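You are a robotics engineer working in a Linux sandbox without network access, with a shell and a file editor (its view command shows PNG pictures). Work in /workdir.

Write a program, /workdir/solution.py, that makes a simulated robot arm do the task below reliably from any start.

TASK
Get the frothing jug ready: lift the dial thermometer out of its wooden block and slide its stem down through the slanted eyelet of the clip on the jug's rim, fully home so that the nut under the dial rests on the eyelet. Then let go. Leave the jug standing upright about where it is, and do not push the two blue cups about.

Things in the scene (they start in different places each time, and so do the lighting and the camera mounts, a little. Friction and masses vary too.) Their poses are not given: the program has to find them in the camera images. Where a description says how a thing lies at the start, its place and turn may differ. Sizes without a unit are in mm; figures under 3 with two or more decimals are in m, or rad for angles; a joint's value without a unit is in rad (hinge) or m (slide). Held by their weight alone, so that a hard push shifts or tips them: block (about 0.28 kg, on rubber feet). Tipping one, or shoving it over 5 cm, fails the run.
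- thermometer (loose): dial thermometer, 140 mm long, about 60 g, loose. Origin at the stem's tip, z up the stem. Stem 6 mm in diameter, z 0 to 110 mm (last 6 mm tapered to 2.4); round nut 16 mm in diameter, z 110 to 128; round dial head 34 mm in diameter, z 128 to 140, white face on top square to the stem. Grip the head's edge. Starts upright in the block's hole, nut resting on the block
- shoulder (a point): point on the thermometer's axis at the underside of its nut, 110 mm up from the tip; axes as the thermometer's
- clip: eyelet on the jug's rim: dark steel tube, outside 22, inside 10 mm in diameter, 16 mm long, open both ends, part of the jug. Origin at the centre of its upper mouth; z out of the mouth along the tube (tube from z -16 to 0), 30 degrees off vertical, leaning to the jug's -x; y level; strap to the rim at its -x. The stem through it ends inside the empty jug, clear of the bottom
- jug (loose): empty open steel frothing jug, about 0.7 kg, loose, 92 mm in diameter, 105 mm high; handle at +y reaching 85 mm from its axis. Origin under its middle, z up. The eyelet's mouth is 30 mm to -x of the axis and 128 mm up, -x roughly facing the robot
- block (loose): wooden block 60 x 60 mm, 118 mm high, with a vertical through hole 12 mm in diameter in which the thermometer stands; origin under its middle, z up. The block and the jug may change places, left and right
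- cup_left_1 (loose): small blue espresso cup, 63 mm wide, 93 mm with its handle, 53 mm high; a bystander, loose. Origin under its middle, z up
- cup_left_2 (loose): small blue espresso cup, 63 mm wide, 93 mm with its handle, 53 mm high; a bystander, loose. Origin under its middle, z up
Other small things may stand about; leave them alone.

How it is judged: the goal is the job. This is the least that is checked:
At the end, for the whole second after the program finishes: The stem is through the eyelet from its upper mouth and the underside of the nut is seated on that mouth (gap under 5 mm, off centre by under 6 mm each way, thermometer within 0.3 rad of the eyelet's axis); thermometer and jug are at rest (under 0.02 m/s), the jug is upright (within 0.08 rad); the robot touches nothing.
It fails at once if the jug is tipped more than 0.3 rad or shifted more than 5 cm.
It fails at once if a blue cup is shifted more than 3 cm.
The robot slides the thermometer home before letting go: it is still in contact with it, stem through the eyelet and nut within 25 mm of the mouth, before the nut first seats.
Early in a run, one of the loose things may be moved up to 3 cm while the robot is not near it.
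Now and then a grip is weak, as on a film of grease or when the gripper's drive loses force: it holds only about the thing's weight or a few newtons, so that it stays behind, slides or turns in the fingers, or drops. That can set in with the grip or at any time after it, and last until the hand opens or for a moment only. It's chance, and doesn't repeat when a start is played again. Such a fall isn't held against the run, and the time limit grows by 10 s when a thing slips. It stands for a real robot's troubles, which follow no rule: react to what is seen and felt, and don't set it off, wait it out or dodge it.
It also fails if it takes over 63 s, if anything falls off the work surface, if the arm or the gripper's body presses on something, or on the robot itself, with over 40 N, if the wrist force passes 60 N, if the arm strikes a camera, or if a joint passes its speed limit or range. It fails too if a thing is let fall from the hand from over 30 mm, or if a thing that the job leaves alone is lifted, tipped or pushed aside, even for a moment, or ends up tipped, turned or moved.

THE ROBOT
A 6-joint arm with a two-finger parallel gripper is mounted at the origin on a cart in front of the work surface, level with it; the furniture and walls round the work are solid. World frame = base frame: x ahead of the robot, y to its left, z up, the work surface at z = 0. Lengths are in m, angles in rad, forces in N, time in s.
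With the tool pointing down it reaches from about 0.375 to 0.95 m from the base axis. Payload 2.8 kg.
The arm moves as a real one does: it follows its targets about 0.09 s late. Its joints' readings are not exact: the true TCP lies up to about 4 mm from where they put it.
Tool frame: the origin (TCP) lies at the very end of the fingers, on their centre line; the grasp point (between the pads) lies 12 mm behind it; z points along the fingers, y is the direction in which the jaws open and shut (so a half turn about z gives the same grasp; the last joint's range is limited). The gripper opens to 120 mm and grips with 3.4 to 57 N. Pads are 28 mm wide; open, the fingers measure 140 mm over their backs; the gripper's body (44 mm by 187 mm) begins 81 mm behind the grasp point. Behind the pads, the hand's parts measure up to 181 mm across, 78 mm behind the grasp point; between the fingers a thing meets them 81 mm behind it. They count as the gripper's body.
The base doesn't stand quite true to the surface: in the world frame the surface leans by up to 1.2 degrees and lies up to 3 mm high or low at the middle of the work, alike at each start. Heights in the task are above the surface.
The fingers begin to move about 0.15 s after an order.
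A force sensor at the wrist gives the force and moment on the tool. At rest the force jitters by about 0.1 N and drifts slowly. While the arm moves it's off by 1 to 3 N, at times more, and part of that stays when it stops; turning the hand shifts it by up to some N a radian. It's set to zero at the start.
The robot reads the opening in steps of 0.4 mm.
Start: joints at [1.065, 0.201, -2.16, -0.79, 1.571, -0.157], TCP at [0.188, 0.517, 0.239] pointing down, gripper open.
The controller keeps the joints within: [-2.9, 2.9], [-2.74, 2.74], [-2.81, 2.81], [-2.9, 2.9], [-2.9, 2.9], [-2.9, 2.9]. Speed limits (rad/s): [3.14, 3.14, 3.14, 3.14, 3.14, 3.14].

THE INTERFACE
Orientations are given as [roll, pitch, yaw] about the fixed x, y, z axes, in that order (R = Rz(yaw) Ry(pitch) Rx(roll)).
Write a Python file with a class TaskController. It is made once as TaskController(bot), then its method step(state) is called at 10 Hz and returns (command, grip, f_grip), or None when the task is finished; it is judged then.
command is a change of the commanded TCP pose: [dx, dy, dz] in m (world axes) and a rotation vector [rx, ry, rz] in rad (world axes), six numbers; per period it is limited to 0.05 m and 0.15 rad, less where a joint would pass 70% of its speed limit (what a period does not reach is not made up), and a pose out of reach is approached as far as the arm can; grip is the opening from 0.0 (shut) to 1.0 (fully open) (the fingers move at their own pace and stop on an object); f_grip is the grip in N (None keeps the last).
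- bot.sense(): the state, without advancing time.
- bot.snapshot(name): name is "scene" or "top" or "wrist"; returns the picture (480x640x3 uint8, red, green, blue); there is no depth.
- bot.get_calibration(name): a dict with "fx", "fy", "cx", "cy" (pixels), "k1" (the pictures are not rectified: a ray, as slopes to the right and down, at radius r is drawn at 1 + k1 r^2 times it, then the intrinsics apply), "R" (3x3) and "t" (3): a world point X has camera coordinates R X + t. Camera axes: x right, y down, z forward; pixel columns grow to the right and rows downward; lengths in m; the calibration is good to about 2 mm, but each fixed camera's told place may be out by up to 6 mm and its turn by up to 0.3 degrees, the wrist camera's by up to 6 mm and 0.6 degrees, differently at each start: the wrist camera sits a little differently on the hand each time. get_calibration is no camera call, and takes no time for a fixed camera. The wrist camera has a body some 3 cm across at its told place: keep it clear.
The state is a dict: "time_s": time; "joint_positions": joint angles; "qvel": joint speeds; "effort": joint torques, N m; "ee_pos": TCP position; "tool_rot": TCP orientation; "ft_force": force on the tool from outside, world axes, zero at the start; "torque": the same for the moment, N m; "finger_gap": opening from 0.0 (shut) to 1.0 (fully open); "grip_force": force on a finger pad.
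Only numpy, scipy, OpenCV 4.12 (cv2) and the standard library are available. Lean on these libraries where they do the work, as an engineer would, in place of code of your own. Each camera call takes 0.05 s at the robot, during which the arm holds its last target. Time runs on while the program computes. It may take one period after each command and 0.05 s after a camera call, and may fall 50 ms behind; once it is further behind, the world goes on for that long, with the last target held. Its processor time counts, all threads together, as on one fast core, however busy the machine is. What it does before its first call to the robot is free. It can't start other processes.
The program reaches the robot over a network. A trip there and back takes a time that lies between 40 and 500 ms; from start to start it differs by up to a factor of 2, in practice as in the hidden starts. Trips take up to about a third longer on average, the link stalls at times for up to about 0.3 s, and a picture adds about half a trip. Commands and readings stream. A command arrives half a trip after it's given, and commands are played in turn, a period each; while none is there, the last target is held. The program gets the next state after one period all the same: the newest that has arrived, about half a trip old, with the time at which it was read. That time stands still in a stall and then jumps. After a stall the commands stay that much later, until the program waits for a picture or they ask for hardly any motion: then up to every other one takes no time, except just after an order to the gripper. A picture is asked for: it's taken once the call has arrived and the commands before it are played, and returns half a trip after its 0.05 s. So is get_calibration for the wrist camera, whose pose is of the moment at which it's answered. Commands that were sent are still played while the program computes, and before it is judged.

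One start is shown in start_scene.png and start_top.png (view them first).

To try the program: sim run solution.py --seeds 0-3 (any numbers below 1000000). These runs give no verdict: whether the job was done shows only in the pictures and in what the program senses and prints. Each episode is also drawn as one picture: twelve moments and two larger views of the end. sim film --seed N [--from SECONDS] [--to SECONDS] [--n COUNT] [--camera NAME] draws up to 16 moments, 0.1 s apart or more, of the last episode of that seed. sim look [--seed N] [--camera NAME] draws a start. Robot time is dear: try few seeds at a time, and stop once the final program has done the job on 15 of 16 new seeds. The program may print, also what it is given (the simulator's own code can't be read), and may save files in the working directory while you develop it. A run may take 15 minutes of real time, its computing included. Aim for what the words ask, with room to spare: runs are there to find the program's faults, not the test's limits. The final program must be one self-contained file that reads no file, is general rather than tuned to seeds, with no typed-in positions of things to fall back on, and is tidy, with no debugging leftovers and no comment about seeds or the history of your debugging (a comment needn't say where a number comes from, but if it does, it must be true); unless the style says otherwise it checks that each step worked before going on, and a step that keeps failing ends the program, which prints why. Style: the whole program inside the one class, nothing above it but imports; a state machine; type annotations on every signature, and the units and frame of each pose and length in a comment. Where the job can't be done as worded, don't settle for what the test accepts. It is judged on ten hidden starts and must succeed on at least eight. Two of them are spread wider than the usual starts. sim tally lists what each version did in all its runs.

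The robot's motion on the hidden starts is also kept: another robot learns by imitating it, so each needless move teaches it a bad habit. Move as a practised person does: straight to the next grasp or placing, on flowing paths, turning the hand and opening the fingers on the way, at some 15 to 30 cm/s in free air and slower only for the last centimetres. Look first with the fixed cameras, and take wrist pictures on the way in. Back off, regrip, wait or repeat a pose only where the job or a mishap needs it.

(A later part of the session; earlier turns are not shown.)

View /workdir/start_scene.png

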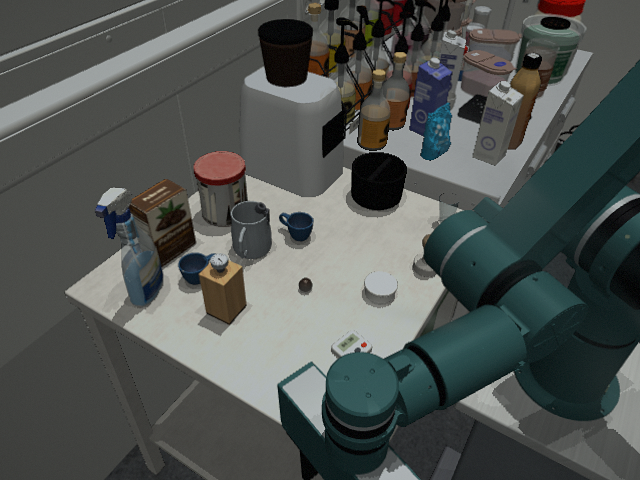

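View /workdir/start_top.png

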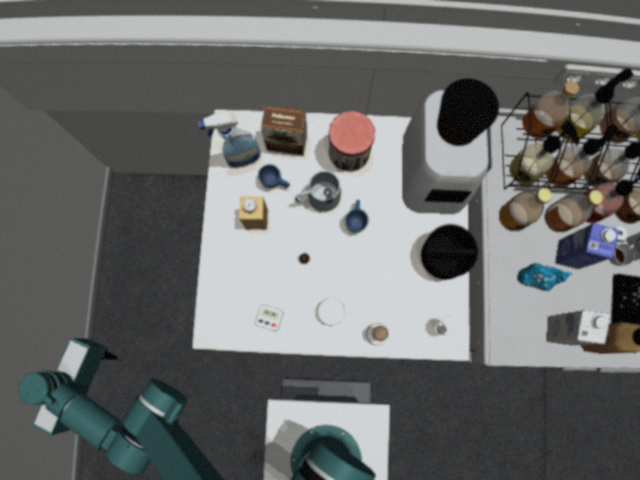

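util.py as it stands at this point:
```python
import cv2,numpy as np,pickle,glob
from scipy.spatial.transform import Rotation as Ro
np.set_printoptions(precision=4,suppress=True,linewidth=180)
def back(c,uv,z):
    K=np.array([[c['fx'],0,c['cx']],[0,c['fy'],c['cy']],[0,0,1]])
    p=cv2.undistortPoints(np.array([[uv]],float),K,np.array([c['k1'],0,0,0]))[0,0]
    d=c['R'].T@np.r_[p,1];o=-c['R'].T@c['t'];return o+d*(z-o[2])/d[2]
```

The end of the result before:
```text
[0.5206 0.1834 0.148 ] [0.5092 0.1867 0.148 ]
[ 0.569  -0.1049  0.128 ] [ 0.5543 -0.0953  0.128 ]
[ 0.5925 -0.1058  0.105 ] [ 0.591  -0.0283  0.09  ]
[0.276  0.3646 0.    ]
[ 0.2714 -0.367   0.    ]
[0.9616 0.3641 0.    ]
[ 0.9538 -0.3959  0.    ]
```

```bash
cd /workdir; cat > ex1.py <<'E'
import numpy as np, cv2, pickle, time
from scipy.spatial.transform import Rotation as Ro
class TaskController:
    def __init__(self,bot):
        self.bot=bot; self.g=self.run(); self.log=[]; self.pics=[]; self.grip=1.0; self.f=20
    def snap(self,tag,n='wrist'):
        s0=self.bot.sense(); im=self.bot.snapshot(n); s1=self.bot.sense(); c=self.bot.get_calibration(n); s2=self.bot.sense()
        self.pics.append(dict(tag=tag,n=n,im=im,c=c,s0=s0,s=s1,s2=s2,p=self.p.copy(),R=self.R.as_matrix()))
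    def move(self,p,R,T):
        p0=self.p.copy();R0=self.R;n=int(T*10);rv=(R*R0.inv()).as_rotvec()
        for i in range(1,n+1):
            u=i/n;u=u*u*(3-2*u)
            pn=p0+(np.array(p)-p0)*u;Rn=Ro.from_rotvec(rv*u)*R0
            c=np.r_[pn-self.p,(Rn*self.R.inv()).as_rotvec()];self.p,self.R=pn,Rn
            yield c
    def wait(self,n):
        for i in range(n): yield np.zeros(6)
    def run(self):
        self.p=self.s['ee_pos'].copy();self.R=Ro.from_euler('xyz',self.s['tool_rot'])
        self.snap('0')
        yield from self.wait(8)
        self.snap('0b')
        D=Ro.from_euler('xyz',[np.pi,0,0])
        b=np.array([.515,.185,0])
        yield from self.move(b+[0,0,.26],D,2.5); self.snap('hover'); yield from self.wait(5); self.snap('hover2')
        self.grip=.6
        yield from self.move(b+[0,0,.18],D,1); self.snap('near')
        yield from self.move(b+[0,0,.131],D,1); self.snap('at')
        self.grip=0
        yield from self.wait(12); self.snap('grip')
        yield from self.move(b+[0,0,.28],D,1.2); self.snap('lift')
        m=np.array([.562,-.102,.128]); ax=np.array([-.5,0,.866]); T=Ro.from_euler('y',-np.pi/6)*D
        yield from self.move(m+ax*.19,T,2);self.snap('pre');self.snap('pre','scene')
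        yield from self.move(m+ax*.145,T,1);self.snap('pre2')
        yield from self.move(m+ax*.19+[-.15,0,0],T,1.5);self.snap('in')
        yield from self.move(m+ax*.19+[-.1,0.1,0],Ro.from_euler('z',.6)*T,1.5);self.snap('in2')
        yield from self.wait(4)
    def step(self,s):
        self.s=s
        try: c=next(self.g)
        except StopIteration:
            pickle.dump((self.log,self.pics),open('d/ex1.pkl','wb')); return None
        self.log.append((s,self.p.copy(),self.R.as_matrix(),self.grip))
        return c,self.grip,self.f
E
sim run ex1.py --seeds 0; python3 -c "
from util import *
L,P=pickle.load(open('d/ex1.pkl','rb'))
for p in P:
    s=p['s2'];R=Ro.from_euler('xyz',s['tool_rot']).as_matrix();c=p['c']
    print(p['tag'],'%.2f %.2f %.2f'%(p['s0']['time_s'],p['s']['time_s'],s['time_s']),(p['s']['ee_pos']-p['p'])*1e3,(s['ee_pos']-p['p'])*1e3,Ro.from_matrix(R@p['R'].T).as_rotvec(),R.T@(-c['R'].T@c['t']-s['ee_pos'])*1e3,Ro.from_matrix(R.T@c['R'].T).as_rotvec())
for s,p,R,g in L[::2]: print('%.2f'%s['time_s'],s['joint_positions'].round(2),((s['ee_pos']-p)*1e3).round(1),s['ft_force'].round(2),s['torque'].round(3),g,round(s['finger_gap'],3),round(s['grip_force'],1))
ims=[p['im'][...,::-1] for p in P[2:]]+[P[0]['im']]
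cv2.imwrite('d/a.png',np.vstack([np.hstack(ims[i:i+3]) for i in (0,3,6,9)]))
"
```

View /workdir/d/a.png

```text
seed 0: ran (18.5 s)
  peaks (forces smoothed over 0.04 s; joint_speed as a share of its limit): {'wrist_N': 3.61, 'joint_speed': 0.42}
seed 0 drawn, picture: /workdir/pics/film_2_0.png
1 run
0 0.00 0.12 0.17 [0.2654 0.5265 0.7356] [-0.0471 -0.0627 -0.1042] [-0.0002  0.0001 -0.    ] [  74.6707   22.4931 -162.8187] [-0.2128 -0.2112  1.5608]
0b 0.97 1.12 1.18 [0.0997 0.1841 0.2534] [0.1113 0.222  0.296 ] [ 0.0007 -0.0004 -0.    ] [  74.647    22.4804 -162.7396] [-0.2129 -0.2114  1.5607]
hover 3.67 3.81 3.88 [1.8686 4.7471 6.6669] [2.0869 4.5436 6.6634] [-0.0025 -0.0166  0.0005] [  74.6505   22.4879 -162.7288] [-0.2129 -0.2114  1.5608]
hover2 4.38 4.52 4.58 [2.3043 4.5903 6.7234] [2.32   4.5906 6.7383] [-0.0025 -0.0164  0.0003] [  74.6453   22.4769 -162.7254] [-0.2129 -0.2114  1.5607]
near 5.58 5.72 5.79 [2.6834 4.2377 6.7493] [2.8436 4.272  6.8714] [-0.0025 -0.0163 -0.0005] [  74.6474   22.4929 -162.669 ] [-0.2131 -0.2115  1.5607]
at 6.79 6.93 7.00 [2.4285 4.1835 6.6975] [2.5798 4.2172 6.7774] [-0.0024 -0.0165 -0.0005] [  74.6366   22.4951 -162.6932] [-0.213  -0.2114  1.5608]
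grip 8.20 8.34 8.40 [2.7887 3.5052 6.9905] [2.7937 3.4904 6.9886] [-0.0048 -0.0178 -0.0007] [  74.6484   22.47   -162.7359] [-0.2129 -0.2114  1.5607]
lift 9.60 9.74 9.80 [0.5125 3.5924 3.5734] [0.8775 3.6993 4.3806] [-0.0042 -0.0129 -0.0003] [  74.6445   22.4683 -162.7308] [-0.2129 -0.2114  1.5607]
pre 11.80 11.94 12.00 [2.9818 4.5434 8.7846] [2.8461 4.452  8.2805] [-0.0044 -0.0184 -0.0012] [  74.6446   22.4794 -162.7283] [-0.2129 -0.2114  1.5607]
pre 12.00 12.13 12.13 [2.6999 4.5757 7.5876] [2.6999 4.5757 7.5876] [-0.0034 -0.0177 -0.0007] [ -33.8931 -845.1211 -659.9963] [-0.3385  0.846   2.3252]
pre2 13.14 13.28 13.34 [1.6489 4.4224 5.9599] [1.9229 4.5064 6.2191] [-0.0012 -0.0154 -0.0012] [  74.609    22.504  -162.6895] [-0.213  -0.2115  1.5608]
in 14.84 14.98 15.04 [26.048  -6.8876 33.3521] [25.5235 -6.7401 32.2433] [-0.      0.0043  0.0043] [  74.6468   22.4772 -162.728 ] [-0.2129 -0.2114  1.5607]
in2 16.54 16.68 16.74 [25.0687 -6.7865 29.9246] [25.1328 -6.6492 29.9619] [0.0009 0.0119 0.004 ] [  74.6515   22.4785 -162.7368] [-0.2129 -0.2113  1.5607]
0.00 [ 1.06  0.21 -2.17 -0.79  1.57 -0.16] [0. 0. 0.] [0. 0. 0.] [-0.    -0.001  0.   ] 1.0 0.998 0.0
0.38 [ 1.06  0.21 -2.17 -0.79  1.57 -0.16] [0.1 0.2 0.2] [-0.44  0.46  1.13] [ 0.009 -0.001  0.002] 1.0 0.998 0.0
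0.57 [ 1.06  0.21 -2.17 -0.79  1.57 -0.16] [0.2 0.3 0.5] [-0.07  0.48  0.35] [ 0.03  -0.01  -0.005] 1.0 0.998 0.0
0.78 [ 1.06  0.21 -2.17 -0.79  1.57 -0.16] [0.1 0.2 0.3] [-0.29  0.23  0.59] [ 0.016 -0.012 -0.   ] 1.0 0.998 0.0
0.97 [ 1.06  0.21 -2.17 -0.79  1.57 -0.16] [-1.5  1.7  0.1] [0.16 0.27 0.23] [ 0.014 -0.007 -0.003] 1.0 0.998 0.0
1.38 [ 1.06  0.21 -2.17 -0.79  1.57 -0.16] [-13.   13.2  -0.8] [-0.16  0.65  0.41] [0.034 0.021 0.009] 1.0 0.998 0.0
1.57 [ 1.04  0.19 -2.17 -0.79  1.57 -0.15] [-22.8  28.1   2.5] [-0.55  1.11  0.47] [ 0.049  0.014 -0.001] 1.0 0.998 0.0
1.77 [ 0.99  0.16 -2.2  -0.79  1.57 -0.12] [-31.2  37.3   3.3] [-0.34  1.96 -0.05] [ 0.02  -0.013 -0.001] 1.0 0.998 0.0
1.98 [ 0.92  0.13 -2.23 -0.79  1.57 -0.09] [-38.1  44.3   3. ] [ 0.45 -0.98  0.53] [ 0.019 -0.023 -0.003] 1.0 0.998 0.0
2.17 [ 0.82  0.1  -2.26 -0.79  1.57 -0.06] [-42.3  49.4   3.3] [-0.91  0.17  0.7 ] [ 0.008 -0.032  0.004] 1.0 0.998 0.0
2.38 [ 0.72  0.07 -2.28 -0.79  1.57 -0.03] [-43.4  52.4   4.3] [-0.2  -0.82  0.62] [-0.009 -0.027  0.001] 1.0 0.998 0.0
2.58 [ 0.61  0.06 -2.28 -0.79  1.57  0.01] [-42.8  52.1   4.7] [ 0.69 -0.6   1.38] [-0.012 -0.059 -0.009] 1.0 0.998 0.0
2.77 [ 0.5   0.06 -2.28 -0.78  1.57  0.04] [-44.   47.1   1.4] [ 3.08  0.1  -2.78] [-0.038 -0.024 -0.008] 1.0 0.998 0.0
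2.98 [ 0.4   0.06 -2.25 -0.77  1.57  0.08] [-38.   42.6   5.8] [ 2.63 -1.75  0.92] [-0.05  -0.044 -0.027] 1.0 0.998 0.0
3.17 [ 0.32  0.09 -2.22 -0.76  1.57  0.12] [-30.5  35.    6.3] [ 1.71 -1.86 -0.7 ] [-0.057 -0.057 -0.021] 1.0 0.998 0.0
3.38 [ 0.26  0.11 -2.19 -0.75  1.57  0.16] [-20.6  25.    7. ] [ 1.18 -2.76 -0.06] [-0.055 -0.05  -0.022] 1.0 0.998 0.0
3.58 [ 0.22  0.13 -2.15 -0.73  1.57  0.18] [-7.  13.   6.7] [ 2.69 -2.52  0.35] [-0.069 -0.07  -0.028] 1.0 0.998 0.0
3.97 [ 0.2   0.15 -2.14 -0.73  1.57  0.2 ] [2.1 4.5 6.7] [ 2.12 -2.03  0.42] [-0.075 -0.06  -0.024] 1.0 0.998 0.0
4.17 [ 0.2   0.15 -2.14 -0.73  1.57  0.2 ] [2.3 4.6 6.7] [ 2.07 -1.86  0.65] [-0.063 -0.062 -0.022] 1.0 0.998 0.0
4.38 [ 0.2   0.15 -2.14 -0.73  1.57  0.2 ] [2.3 4.6 9. ] [ 2.27 -1.83  0.61] [-0.063 -0.059 -0.022] 0.6 0.998 0.0
4.78 [ 0.2   0.15 -2.14 -0.73  1.57  0.2 ] [ 2.3  4.6 22.8] [ 1.86 -2.33  0.53] [-0.067 -0.057 -0.02 ] 0.6 0.998 0.0
4.98 [ 0.2   0.17 -2.15 -0.77  1.57  0.2 ] [ 4.6  4.7 35.1] [ 3.55 -2.09  1.57] [-0.076 -0.066 -0.032] 0.6 0.661 0.0
5.18 [ 0.2   0.22 -2.17 -0.84  1.57  0.2 ] [ 3.4  4.4 34.6] [ 2.18 -3.68 -0.01] [-0.062 -0.059 -0.026] 0.6 0.602 0.0
5.38 [ 0.2   0.27 -2.2  -0.91  1.57  0.2 ] [ 3.3  4.4 27. ] [ 2.04 -1.51  0.63] [-0.062 -0.067 -0.026] 0.6 0.598 0.0
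5.58 [ 0.2   0.31 -2.21 -0.97  1.57  0.2 ] [ 3.   4.3 12.4] [ 1.83 -1.83  0.98] [-0.056 -0.064 -0.024] 0.6 0.598 0.0
5.99 [ 0.2   0.32 -2.22 -0.99  1.57  0.2 ] [ 3.1  4.3 17.3] [ 2.73 -1.39  0.95] [-0.057 -0.062 -0.029] 0.6 0.598 0.0
6.19 [ 0.2   0.34 -2.23 -1.01  1.57  0.2 ] [ 2.7  4.3 23.1] [ 2.   -2.47  0.86] [-0.066 -0.07  -0.037] 0.6 0.598 0.0
6.39 [ 0.2   0.38 -2.23 -1.05  1.57  0.2 ] [ 2.5  4.2 23.2] [ 2.14 -2.18  0.58] [-0.063 -0.066 -0.022] 0.6 0.598 0.0
6.59 [ 0.2   0.41 -2.24 -1.1   1.57  0.2 ] [ 2.4  4.2 18.2] [ 1.84 -2.17 -0.15] [-0.06  -0.064 -0.031] 0.6 0.598 0.0
6.79 [ 0.2   0.44 -2.25 -1.13  1.57  0.2 ] [2.4 4.2 9.2] [ 2.09 -2.19  0.33] [-0.06  -0.058 -0.029] 0 0.598 0.0
7.20 [ 0.2   0.45 -2.25 -1.14  1.57  0.2 ] [2.7 4.2 6.9] [ 2.2  -1.68  0.61] [-0.068 -0.07  -0.028] 0 0.598 0.0
7.40 [ 0.2   0.45 -2.25 -1.14  1.56  0.2 ] [3.1 3.7 7.1] [ 2.53 -2.39  2.23] [-0.228 -0.134 -0.032] 0 0.278 20.0
7.60 [ 0.2   0.45 -2.25 -1.14  1.56  0.2 ] [3.  3.6 7.1] [ 2.56 -3.01  1.81] [-0.337 -0.127 -0.035] 0 0.278 20.0
7.80 [ 0.2   0.45 -2.25 -1.14  1.56  0.2 ] [3.  3.6 7.1] [ 2.82 -2.7   1.82] [-0.325 -0.122 -0.034] 0 0.278 20.0
8.00 [ 0.2   0.45 -2.25 -1.14  1.56  0.2 ] [2.8 3.5 7. ] [ 2.75 -3.08  2.98] [-0.375 -0.152 -0.032] 0 0.278 20.0
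8.20 [ 0.2   0.45 -2.25 -1.14  1.56  0.2 ] [2.8 3.5 4.1] [ 2.81 -3.23  2.95] [-0.374 -0.145 -0.039] 0 0.278 20.0
8.59 [ 0.2   0.45 -2.25 -1.14  1.56  0.2 ] [  2.8   3.5 -16.3] [ 2.99 -3.1   3.5 ] [-0.366 -0.192 -0.034] 0 0.278 20.0
8.79 [ 0.2   0.41 -2.25 -1.09  1.56  0.2 ] [ -2.4   2.9 -37.4] [ 3.92 -2.14 -0.72] [-0.089 -0.226 -0.027] 0 0.278 19.9
9.00 [ 0.2   0.32 -2.23 -0.99  1.56  0.2 ] [ -2.2   3.1 -42.6] [ 2.46 -2.98  0.58] [ 0.021 -0.175 -0.022] 0 0.278 19.9
9.20 [ 0.2   0.24 -2.2  -0.87  1.56  0.2 ] [ -2.    3.2 -38.9] [ 2.74 -2.87 -1.17] [ 0.047 -0.146 -0.023] 0 0.278 19.9
9.40 [ 0.2   0.17 -2.16 -0.76  1.56  0.2 ] [ -1.6   3.1 -25.2] [ 0.9  -2.33  1.43] [-0.092 -0.06  -0.029] 0 0.278 19.9
9.60 [ 0.2   0.12 -2.13 -0.69  1.56  0.2 ] [-1.   5.3 -4.7] [ 3.34 -2.76  1.49] [-0.083 -0.046 -0.02 ] 0 0.278 19.9
10.00 [ 0.2   0.11 -2.11 -0.66  1.56  0.2 ] [ 3.8 21.5  4.7] [ 2.11 -1.46 -0.85] [-0.06  -0.04  -0.021] 0 0.278 19.9
10.20 [ 0.18  0.09 -2.14 -0.7   1.56  0.17] [ 7.6 38.7  6.6] [ 1.76 -0.37 -0.89] [-0.016 -0.02  -0.03 ] 0 0.278 19.9
10.40 [ 0.13  0.06 -2.21 -0.78  1.56  0.13] [ 9.4 48.6  5.8] [ 1.51 -0.98  0.62] [-0.055 -0.011 -0.031] 0 0.278 19.9
10.60 [ 0.07  0.02 -2.3  -0.9   1.56  0.06] [10.9 54.8  5.7] [ 3.28 -2.62  0.47] [-0.056  0.057 -0.042] 0 0.278 19.9
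10.80 [-0.02 -0.01 -2.39 -1.03  1.57 -0.02] [11.6 56.7  5.9] [ 0.44 -4.34  1.03] [-0.066  0.133 -0.046] 0 0.278 19.9
11.00 [-0.12 -0.03 -2.48 -1.18  1.6  -0.12] [11.6 55.1  6.2] [ 2.68 -2.59 -0.08] [-0.072  0.216 -0.053] 0 0.278 19.9
11.20 [-0.24 -0.03 -2.56 -1.32  1.65 -0.22] [10.9 49.2  8.3] [ 0.35 -0.42 -0.26] [-0.061  0.292 -0.057] 0 0.278 19.9
11.40 [-0.35 -0.02 -2.61 -1.45  1.71 -0.32] [ 9.6 39.  10.9] [ 2.14 -3.02  0.22] [-0.065  0.356 -0.067] 0 0.278 19.9
11.60 [-0.44  0.01 -2.64 -1.55  1.77 -0.39] [ 7.2 24.6 11.4] [ 1.25 -2.19  1.32] [-0.049  0.401 -0.07 ] 0 0.278 20.0
11.80 [-0.5   0.03 -2.66 -1.61  1.81 -0.44] [ 3.8  8.7 12.3] [ 1.6  -2.15  1.95] [-0.047  0.412 -0.071] 0 0.278 20.0
12.34 [-0.51  0.05 -2.67 -1.63  1.82 -0.45] [-1.9  4.4 15. ] [ 2.03 -1.74  1.37] [-0.049  0.444 -0.071] 0 0.278 20.0
12.54 [-0.51  0.09 -2.67 -1.67  1.82 -0.45] [-5.7  2.9 19.2] [ 1.95 -1.62  1.78] [-0.089  0.428 -0.102] 0 0.278 20.0
12.74 [-0.51  0.15 -2.67 -1.73  1.82 -0.44] [-7.8  4.3 17.4] [ 1.67 -2.43  2.06] [-0.043  0.413 -0.066] 0 0.278 20.0
12.94 [-0.5   0.22 -2.66 -1.79  1.82 -0.43] [-5.9  4.4 12.9] [ 2.01 -2.23  1.31] [-0.049  0.42  -0.061] 0 0.278 20.0
13.14 [-0.49  0.27 -2.65 -1.83  1.81 -0.43] [1.9 4.2 6.7] [ 2.33 -2.4   1.58] [-0.034  0.409 -0.059] 0 0.278 20.0
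13.54 [-0.49  0.28 -2.65 -1.84  1.81 -0.43] [20.1  4.5  2.4] [ 1.54 -1.98  1.31] [-0.042  0.437 -0.067] 0 0.278 20.0
13.74 [-0.5   0.25 -2.68 -1.84  1.82 -0.44] [34.8  5.2  0.5] [ 1.39 -1.27  1.59] [-0.013  0.41  -0.051] 0 0.278 20.0
13.94 [-0.54  0.17 -2.74 -1.83  1.83 -0.47] [42.3  4.5 -0.1] [ 0.98 -1.9   1.5 ] [-0.038  0.41  -0.048] 0 0.278 20.0
14.14 [-0.59  0.05 -2.8  -1.74  1.86 -0.52] [46.7  3.5  0.1] [ 1.76 -0.6   1.16] [-0.014  0.424 -0.049] 0 0.278 20.0
14.33 [-0.64 -0.16 -2.81 -1.52  1.88 -0.58] [56.2 -1.4 10.6] [ 2.28 -1.68  2.34] [-0.054  0.4   -0.066] 0 0.278 20.0
14.54 [-0.71 -0.4  -2.81 -1.25  1.9  -0.64] [52.1 -5.4 22.9] [ 2.23 -2.42  1.15] [-0.055  0.439 -0.07 ] 0 0.278 20.0
14.74 [-0.77 -0.59 -2.81 -1.04  1.93 -0.71] [38.  -6.9 30.3] [ 1.3  -2.54  0.63] [-0.061  0.468 -0.075] 0 0.278 20.0
15.14 [-0.81 -0.69 -2.81 -0.92  1.94 -0.74] [ 22.9 -11.3  31.5] [ 1.54 -1.69  1.35] [-0.052  0.401 -0.067] 0 0.278 20.0
15.34 [-0.81 -0.69 -2.81 -0.91  1.95 -0.76] [ 16.9 -21.5  29.7] [ 1.22 -2.31  0.78] [-0.078  0.404 -0.08 ] 0 0.278 20.0
15.54 [-0.78 -0.68 -2.8  -0.9   1.96 -0.8 ] [ 13.5 -26.8  27.6] [ 1.41 -2.57  1.27] [-0.099  0.405 -0.061] 0 0.278 20.0
15.74 [-0.73 -0.65 -2.78 -0.88  1.98 -0.86] [ 13.1 -29.8  29.2] [ 3.72 -1.54  2.11] [-0.135  0.404 -0.063] 0 0.278 20.0
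15.94 [-0.68 -0.62 -2.76 -0.86  2.   -0.92] [ 13.2 -29.3  29.1] [ 1.85 -0.94  0.78] [-0.176  0.39  -0.054] 0 0.278 19.9
16.14 [-0.62 -0.58 -2.73 -0.85  2.02 -0.99] [ 15.1 -25.6  29.1] [ 2.56 -0.75  0.8 ] [-0.218  0.376 -0.053] 0 0.278 20.0
16.34 [-0.58 -0.55 -2.71 -0.83  2.03 -1.04] [ 19.  -18.4  29.4] [ 2.34 -1.55  1.15] [-0.234  0.355 -0.032] 0 0.278 20.0
16.54 [-0.55 -0.52 -2.69 -0.82  2.04 -1.08] [23.8 -9.3 29.8] [ 0.97 -0.36  0.99] [-0.252  0.331 -0.036] 0 0.278 20.0
16.94 [-0.54 -0.52 -2.68 -0.82  2.04 -1.09] [25.2 -6.6 30. ] [ 0.97 -0.7   1.1 ] [-0.286  0.349 -0.041] 0 0.278 20.0
```

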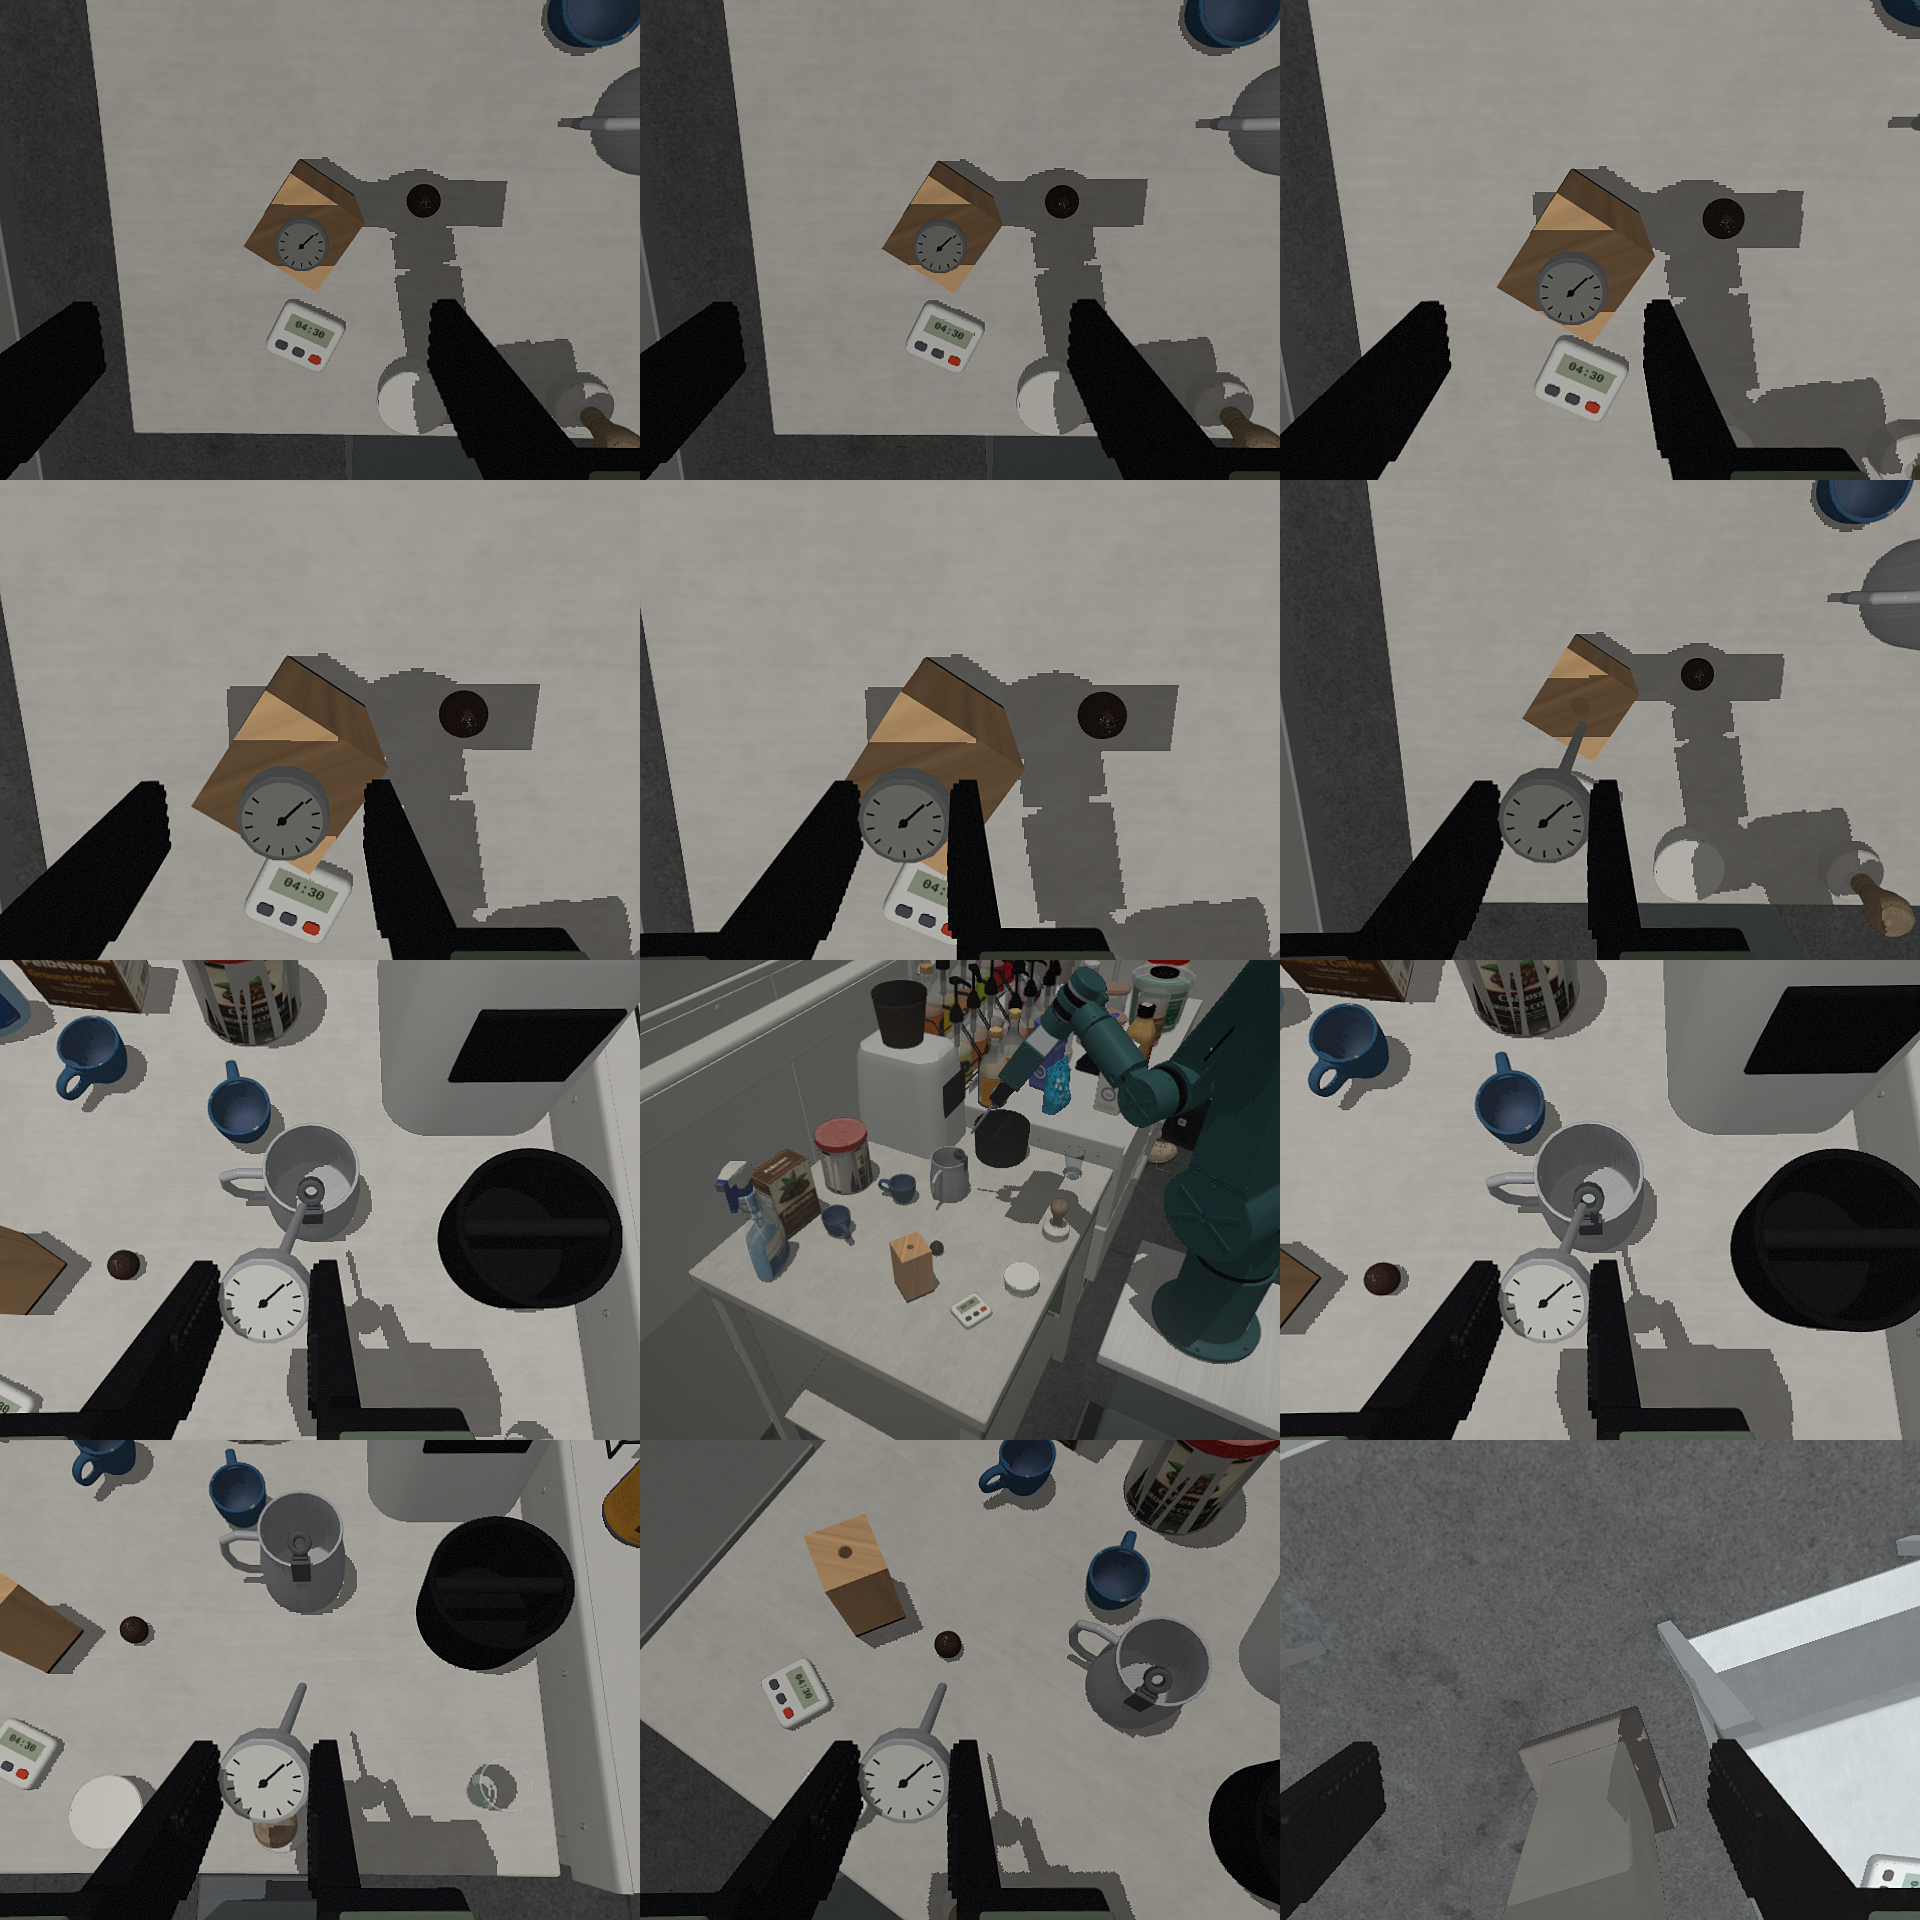

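```bash
cd /workdir; cat > kin.py <<'E'
from util import *
from scipy.optimize import least_squares
L,P=pickle.load(open('d/ex1.pkl','rb'))
Q=np.array([l[0]['joint_positions'] for l in L]);X=np.array([l[0]['ee_pos'] for l in L]);RR=Ro.from_euler('xyz',[l[0]['tool_rot'] for l in L])
def fk(q,g):
    d1,a2,a3,d4,d5,d6=g
    R1=Ro.from_euler('z',q[0]).as_matrix()
    ry=lambda a:Ro.from_euler('y',a).as_matrix()
    rz=lambda a:Ro.from_euler('z',a).as_matrix()
    ez=np.array([0,0,1.])
    R2=R1@ry(q[1]);R3=R2@ry(-q[2]);R4=R3@ry(q[3]);R5=R4@rz(q[4]-np.pi/2)
    R6=R5@ry(np.pi/2)@rz(q[5]+np.pi)
    return d1*ez+a2*R2@ez+a3*R3@ez+d4*R1[:,1]+d5*R4@ez+d6*R6@ez,R6
r=least_squares(lambda g:np.concatenate([fk(q,g)[0]-x for q,x in zip(Q,X)]),[.1,.6,.6,.1,.1,.25])
print(r.x,np.abs(r.fun).max(),max((Ro.from_matrix(fk(q,r.x)[1])*R.inv()).magnitude() for q,R in zip(Q,RR)))
print(fk([1.065, 0.201, -2.16, -0.79, 1.571, -0.157],r.x))
E
python3 kin.py; python3 -c "
from util import *
L,P=pickle.load(open('d/ex1.pkl','rb'))
def cr(i,x,y,w=80): return cv2.resize(P[i]['im'][y-w:y+w,x-w:x+w,::-1],(640,640),interpolation=cv2.INTER_NEAREST)
a=np.vstack([np.hstack([cr(2,300,240),cr(7,280,300),cr(8,300,210)]),np.hstack([cr(10,300,220),cr(12,500,240),cr(10,270,345)])])
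cv2.imwrite('d/a.png',cv2.convertScaleAbs(a,alpha=1.35))
"
```

View /workdir/d/a.png

```text
[0.3299 0.4193 0.369  0.0862 0.1999 0.2401] 9.906875320098152e-11 8.461252612566215e-16
(array([0.1878, 0.5171, 0.2385]), array([[ 0.3418,  0.9398, -0.0003],
       [ 0.9398, -0.3418, -0.0001],
       [-0.0002, -0.0002, -1.    ]]))
```

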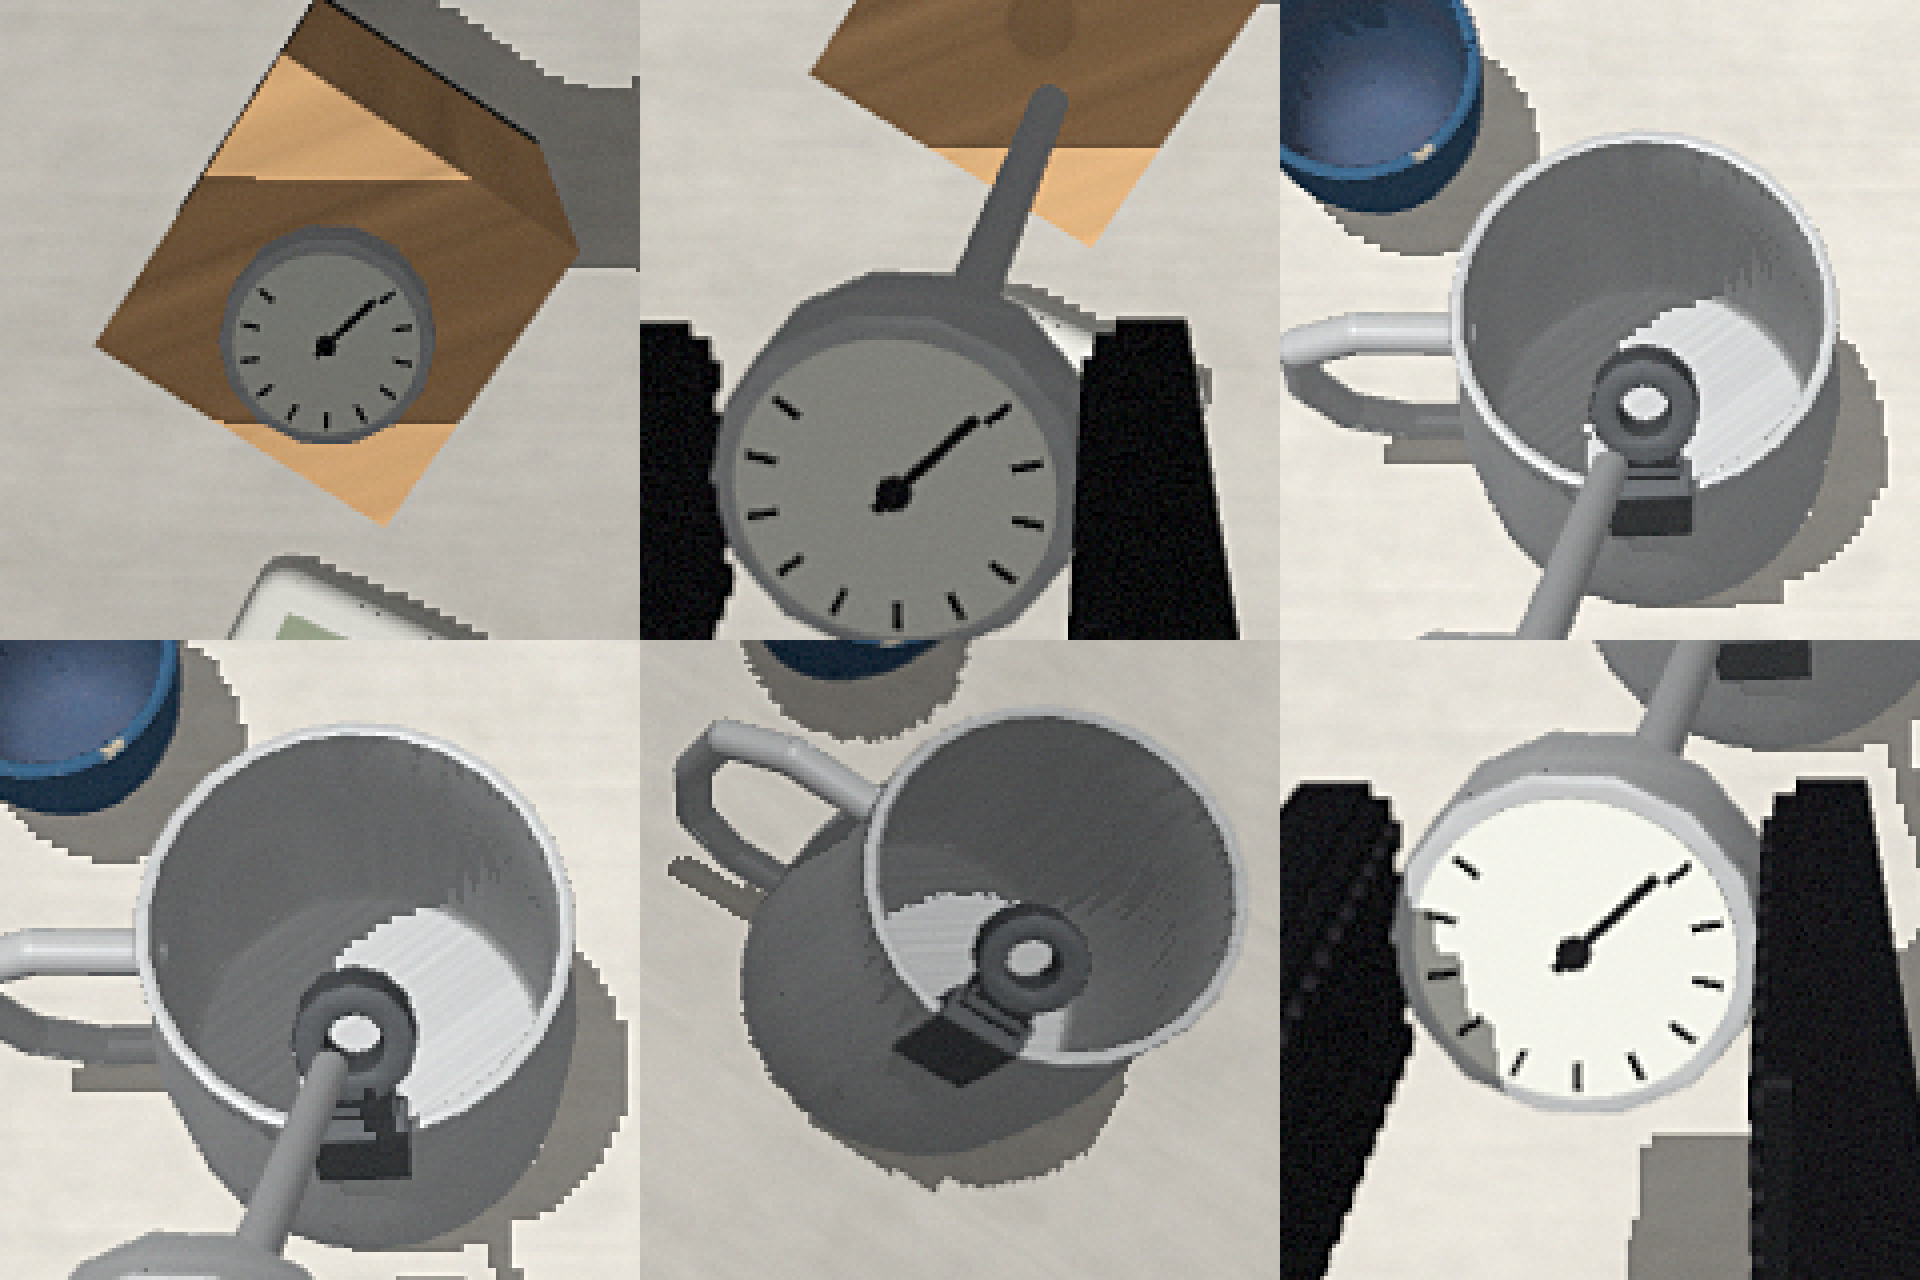

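```bash
cd /workdir; mkdir -p looks; time (for s in $(seq 0 59); do for c in top scene; do p=$(sim look --seed $s --camera $c | awk '{print $2}'); mv $p looks/${c}_$s.png; done; done); python3 -c "
from util import *
ims=[cv2.imread(f'looks/top_{i}.png')[80:370,170:490] for i in range(6,48)]
cv2.imwrite('d/a.png',np.vstack([np.hstack(ims[i:i+6]) for i in range(0,42,6)]))"
```

View /workdir/d/a.png

```text

real	5m11.915s
user	0m5.626s
sys	0m2.191s
```

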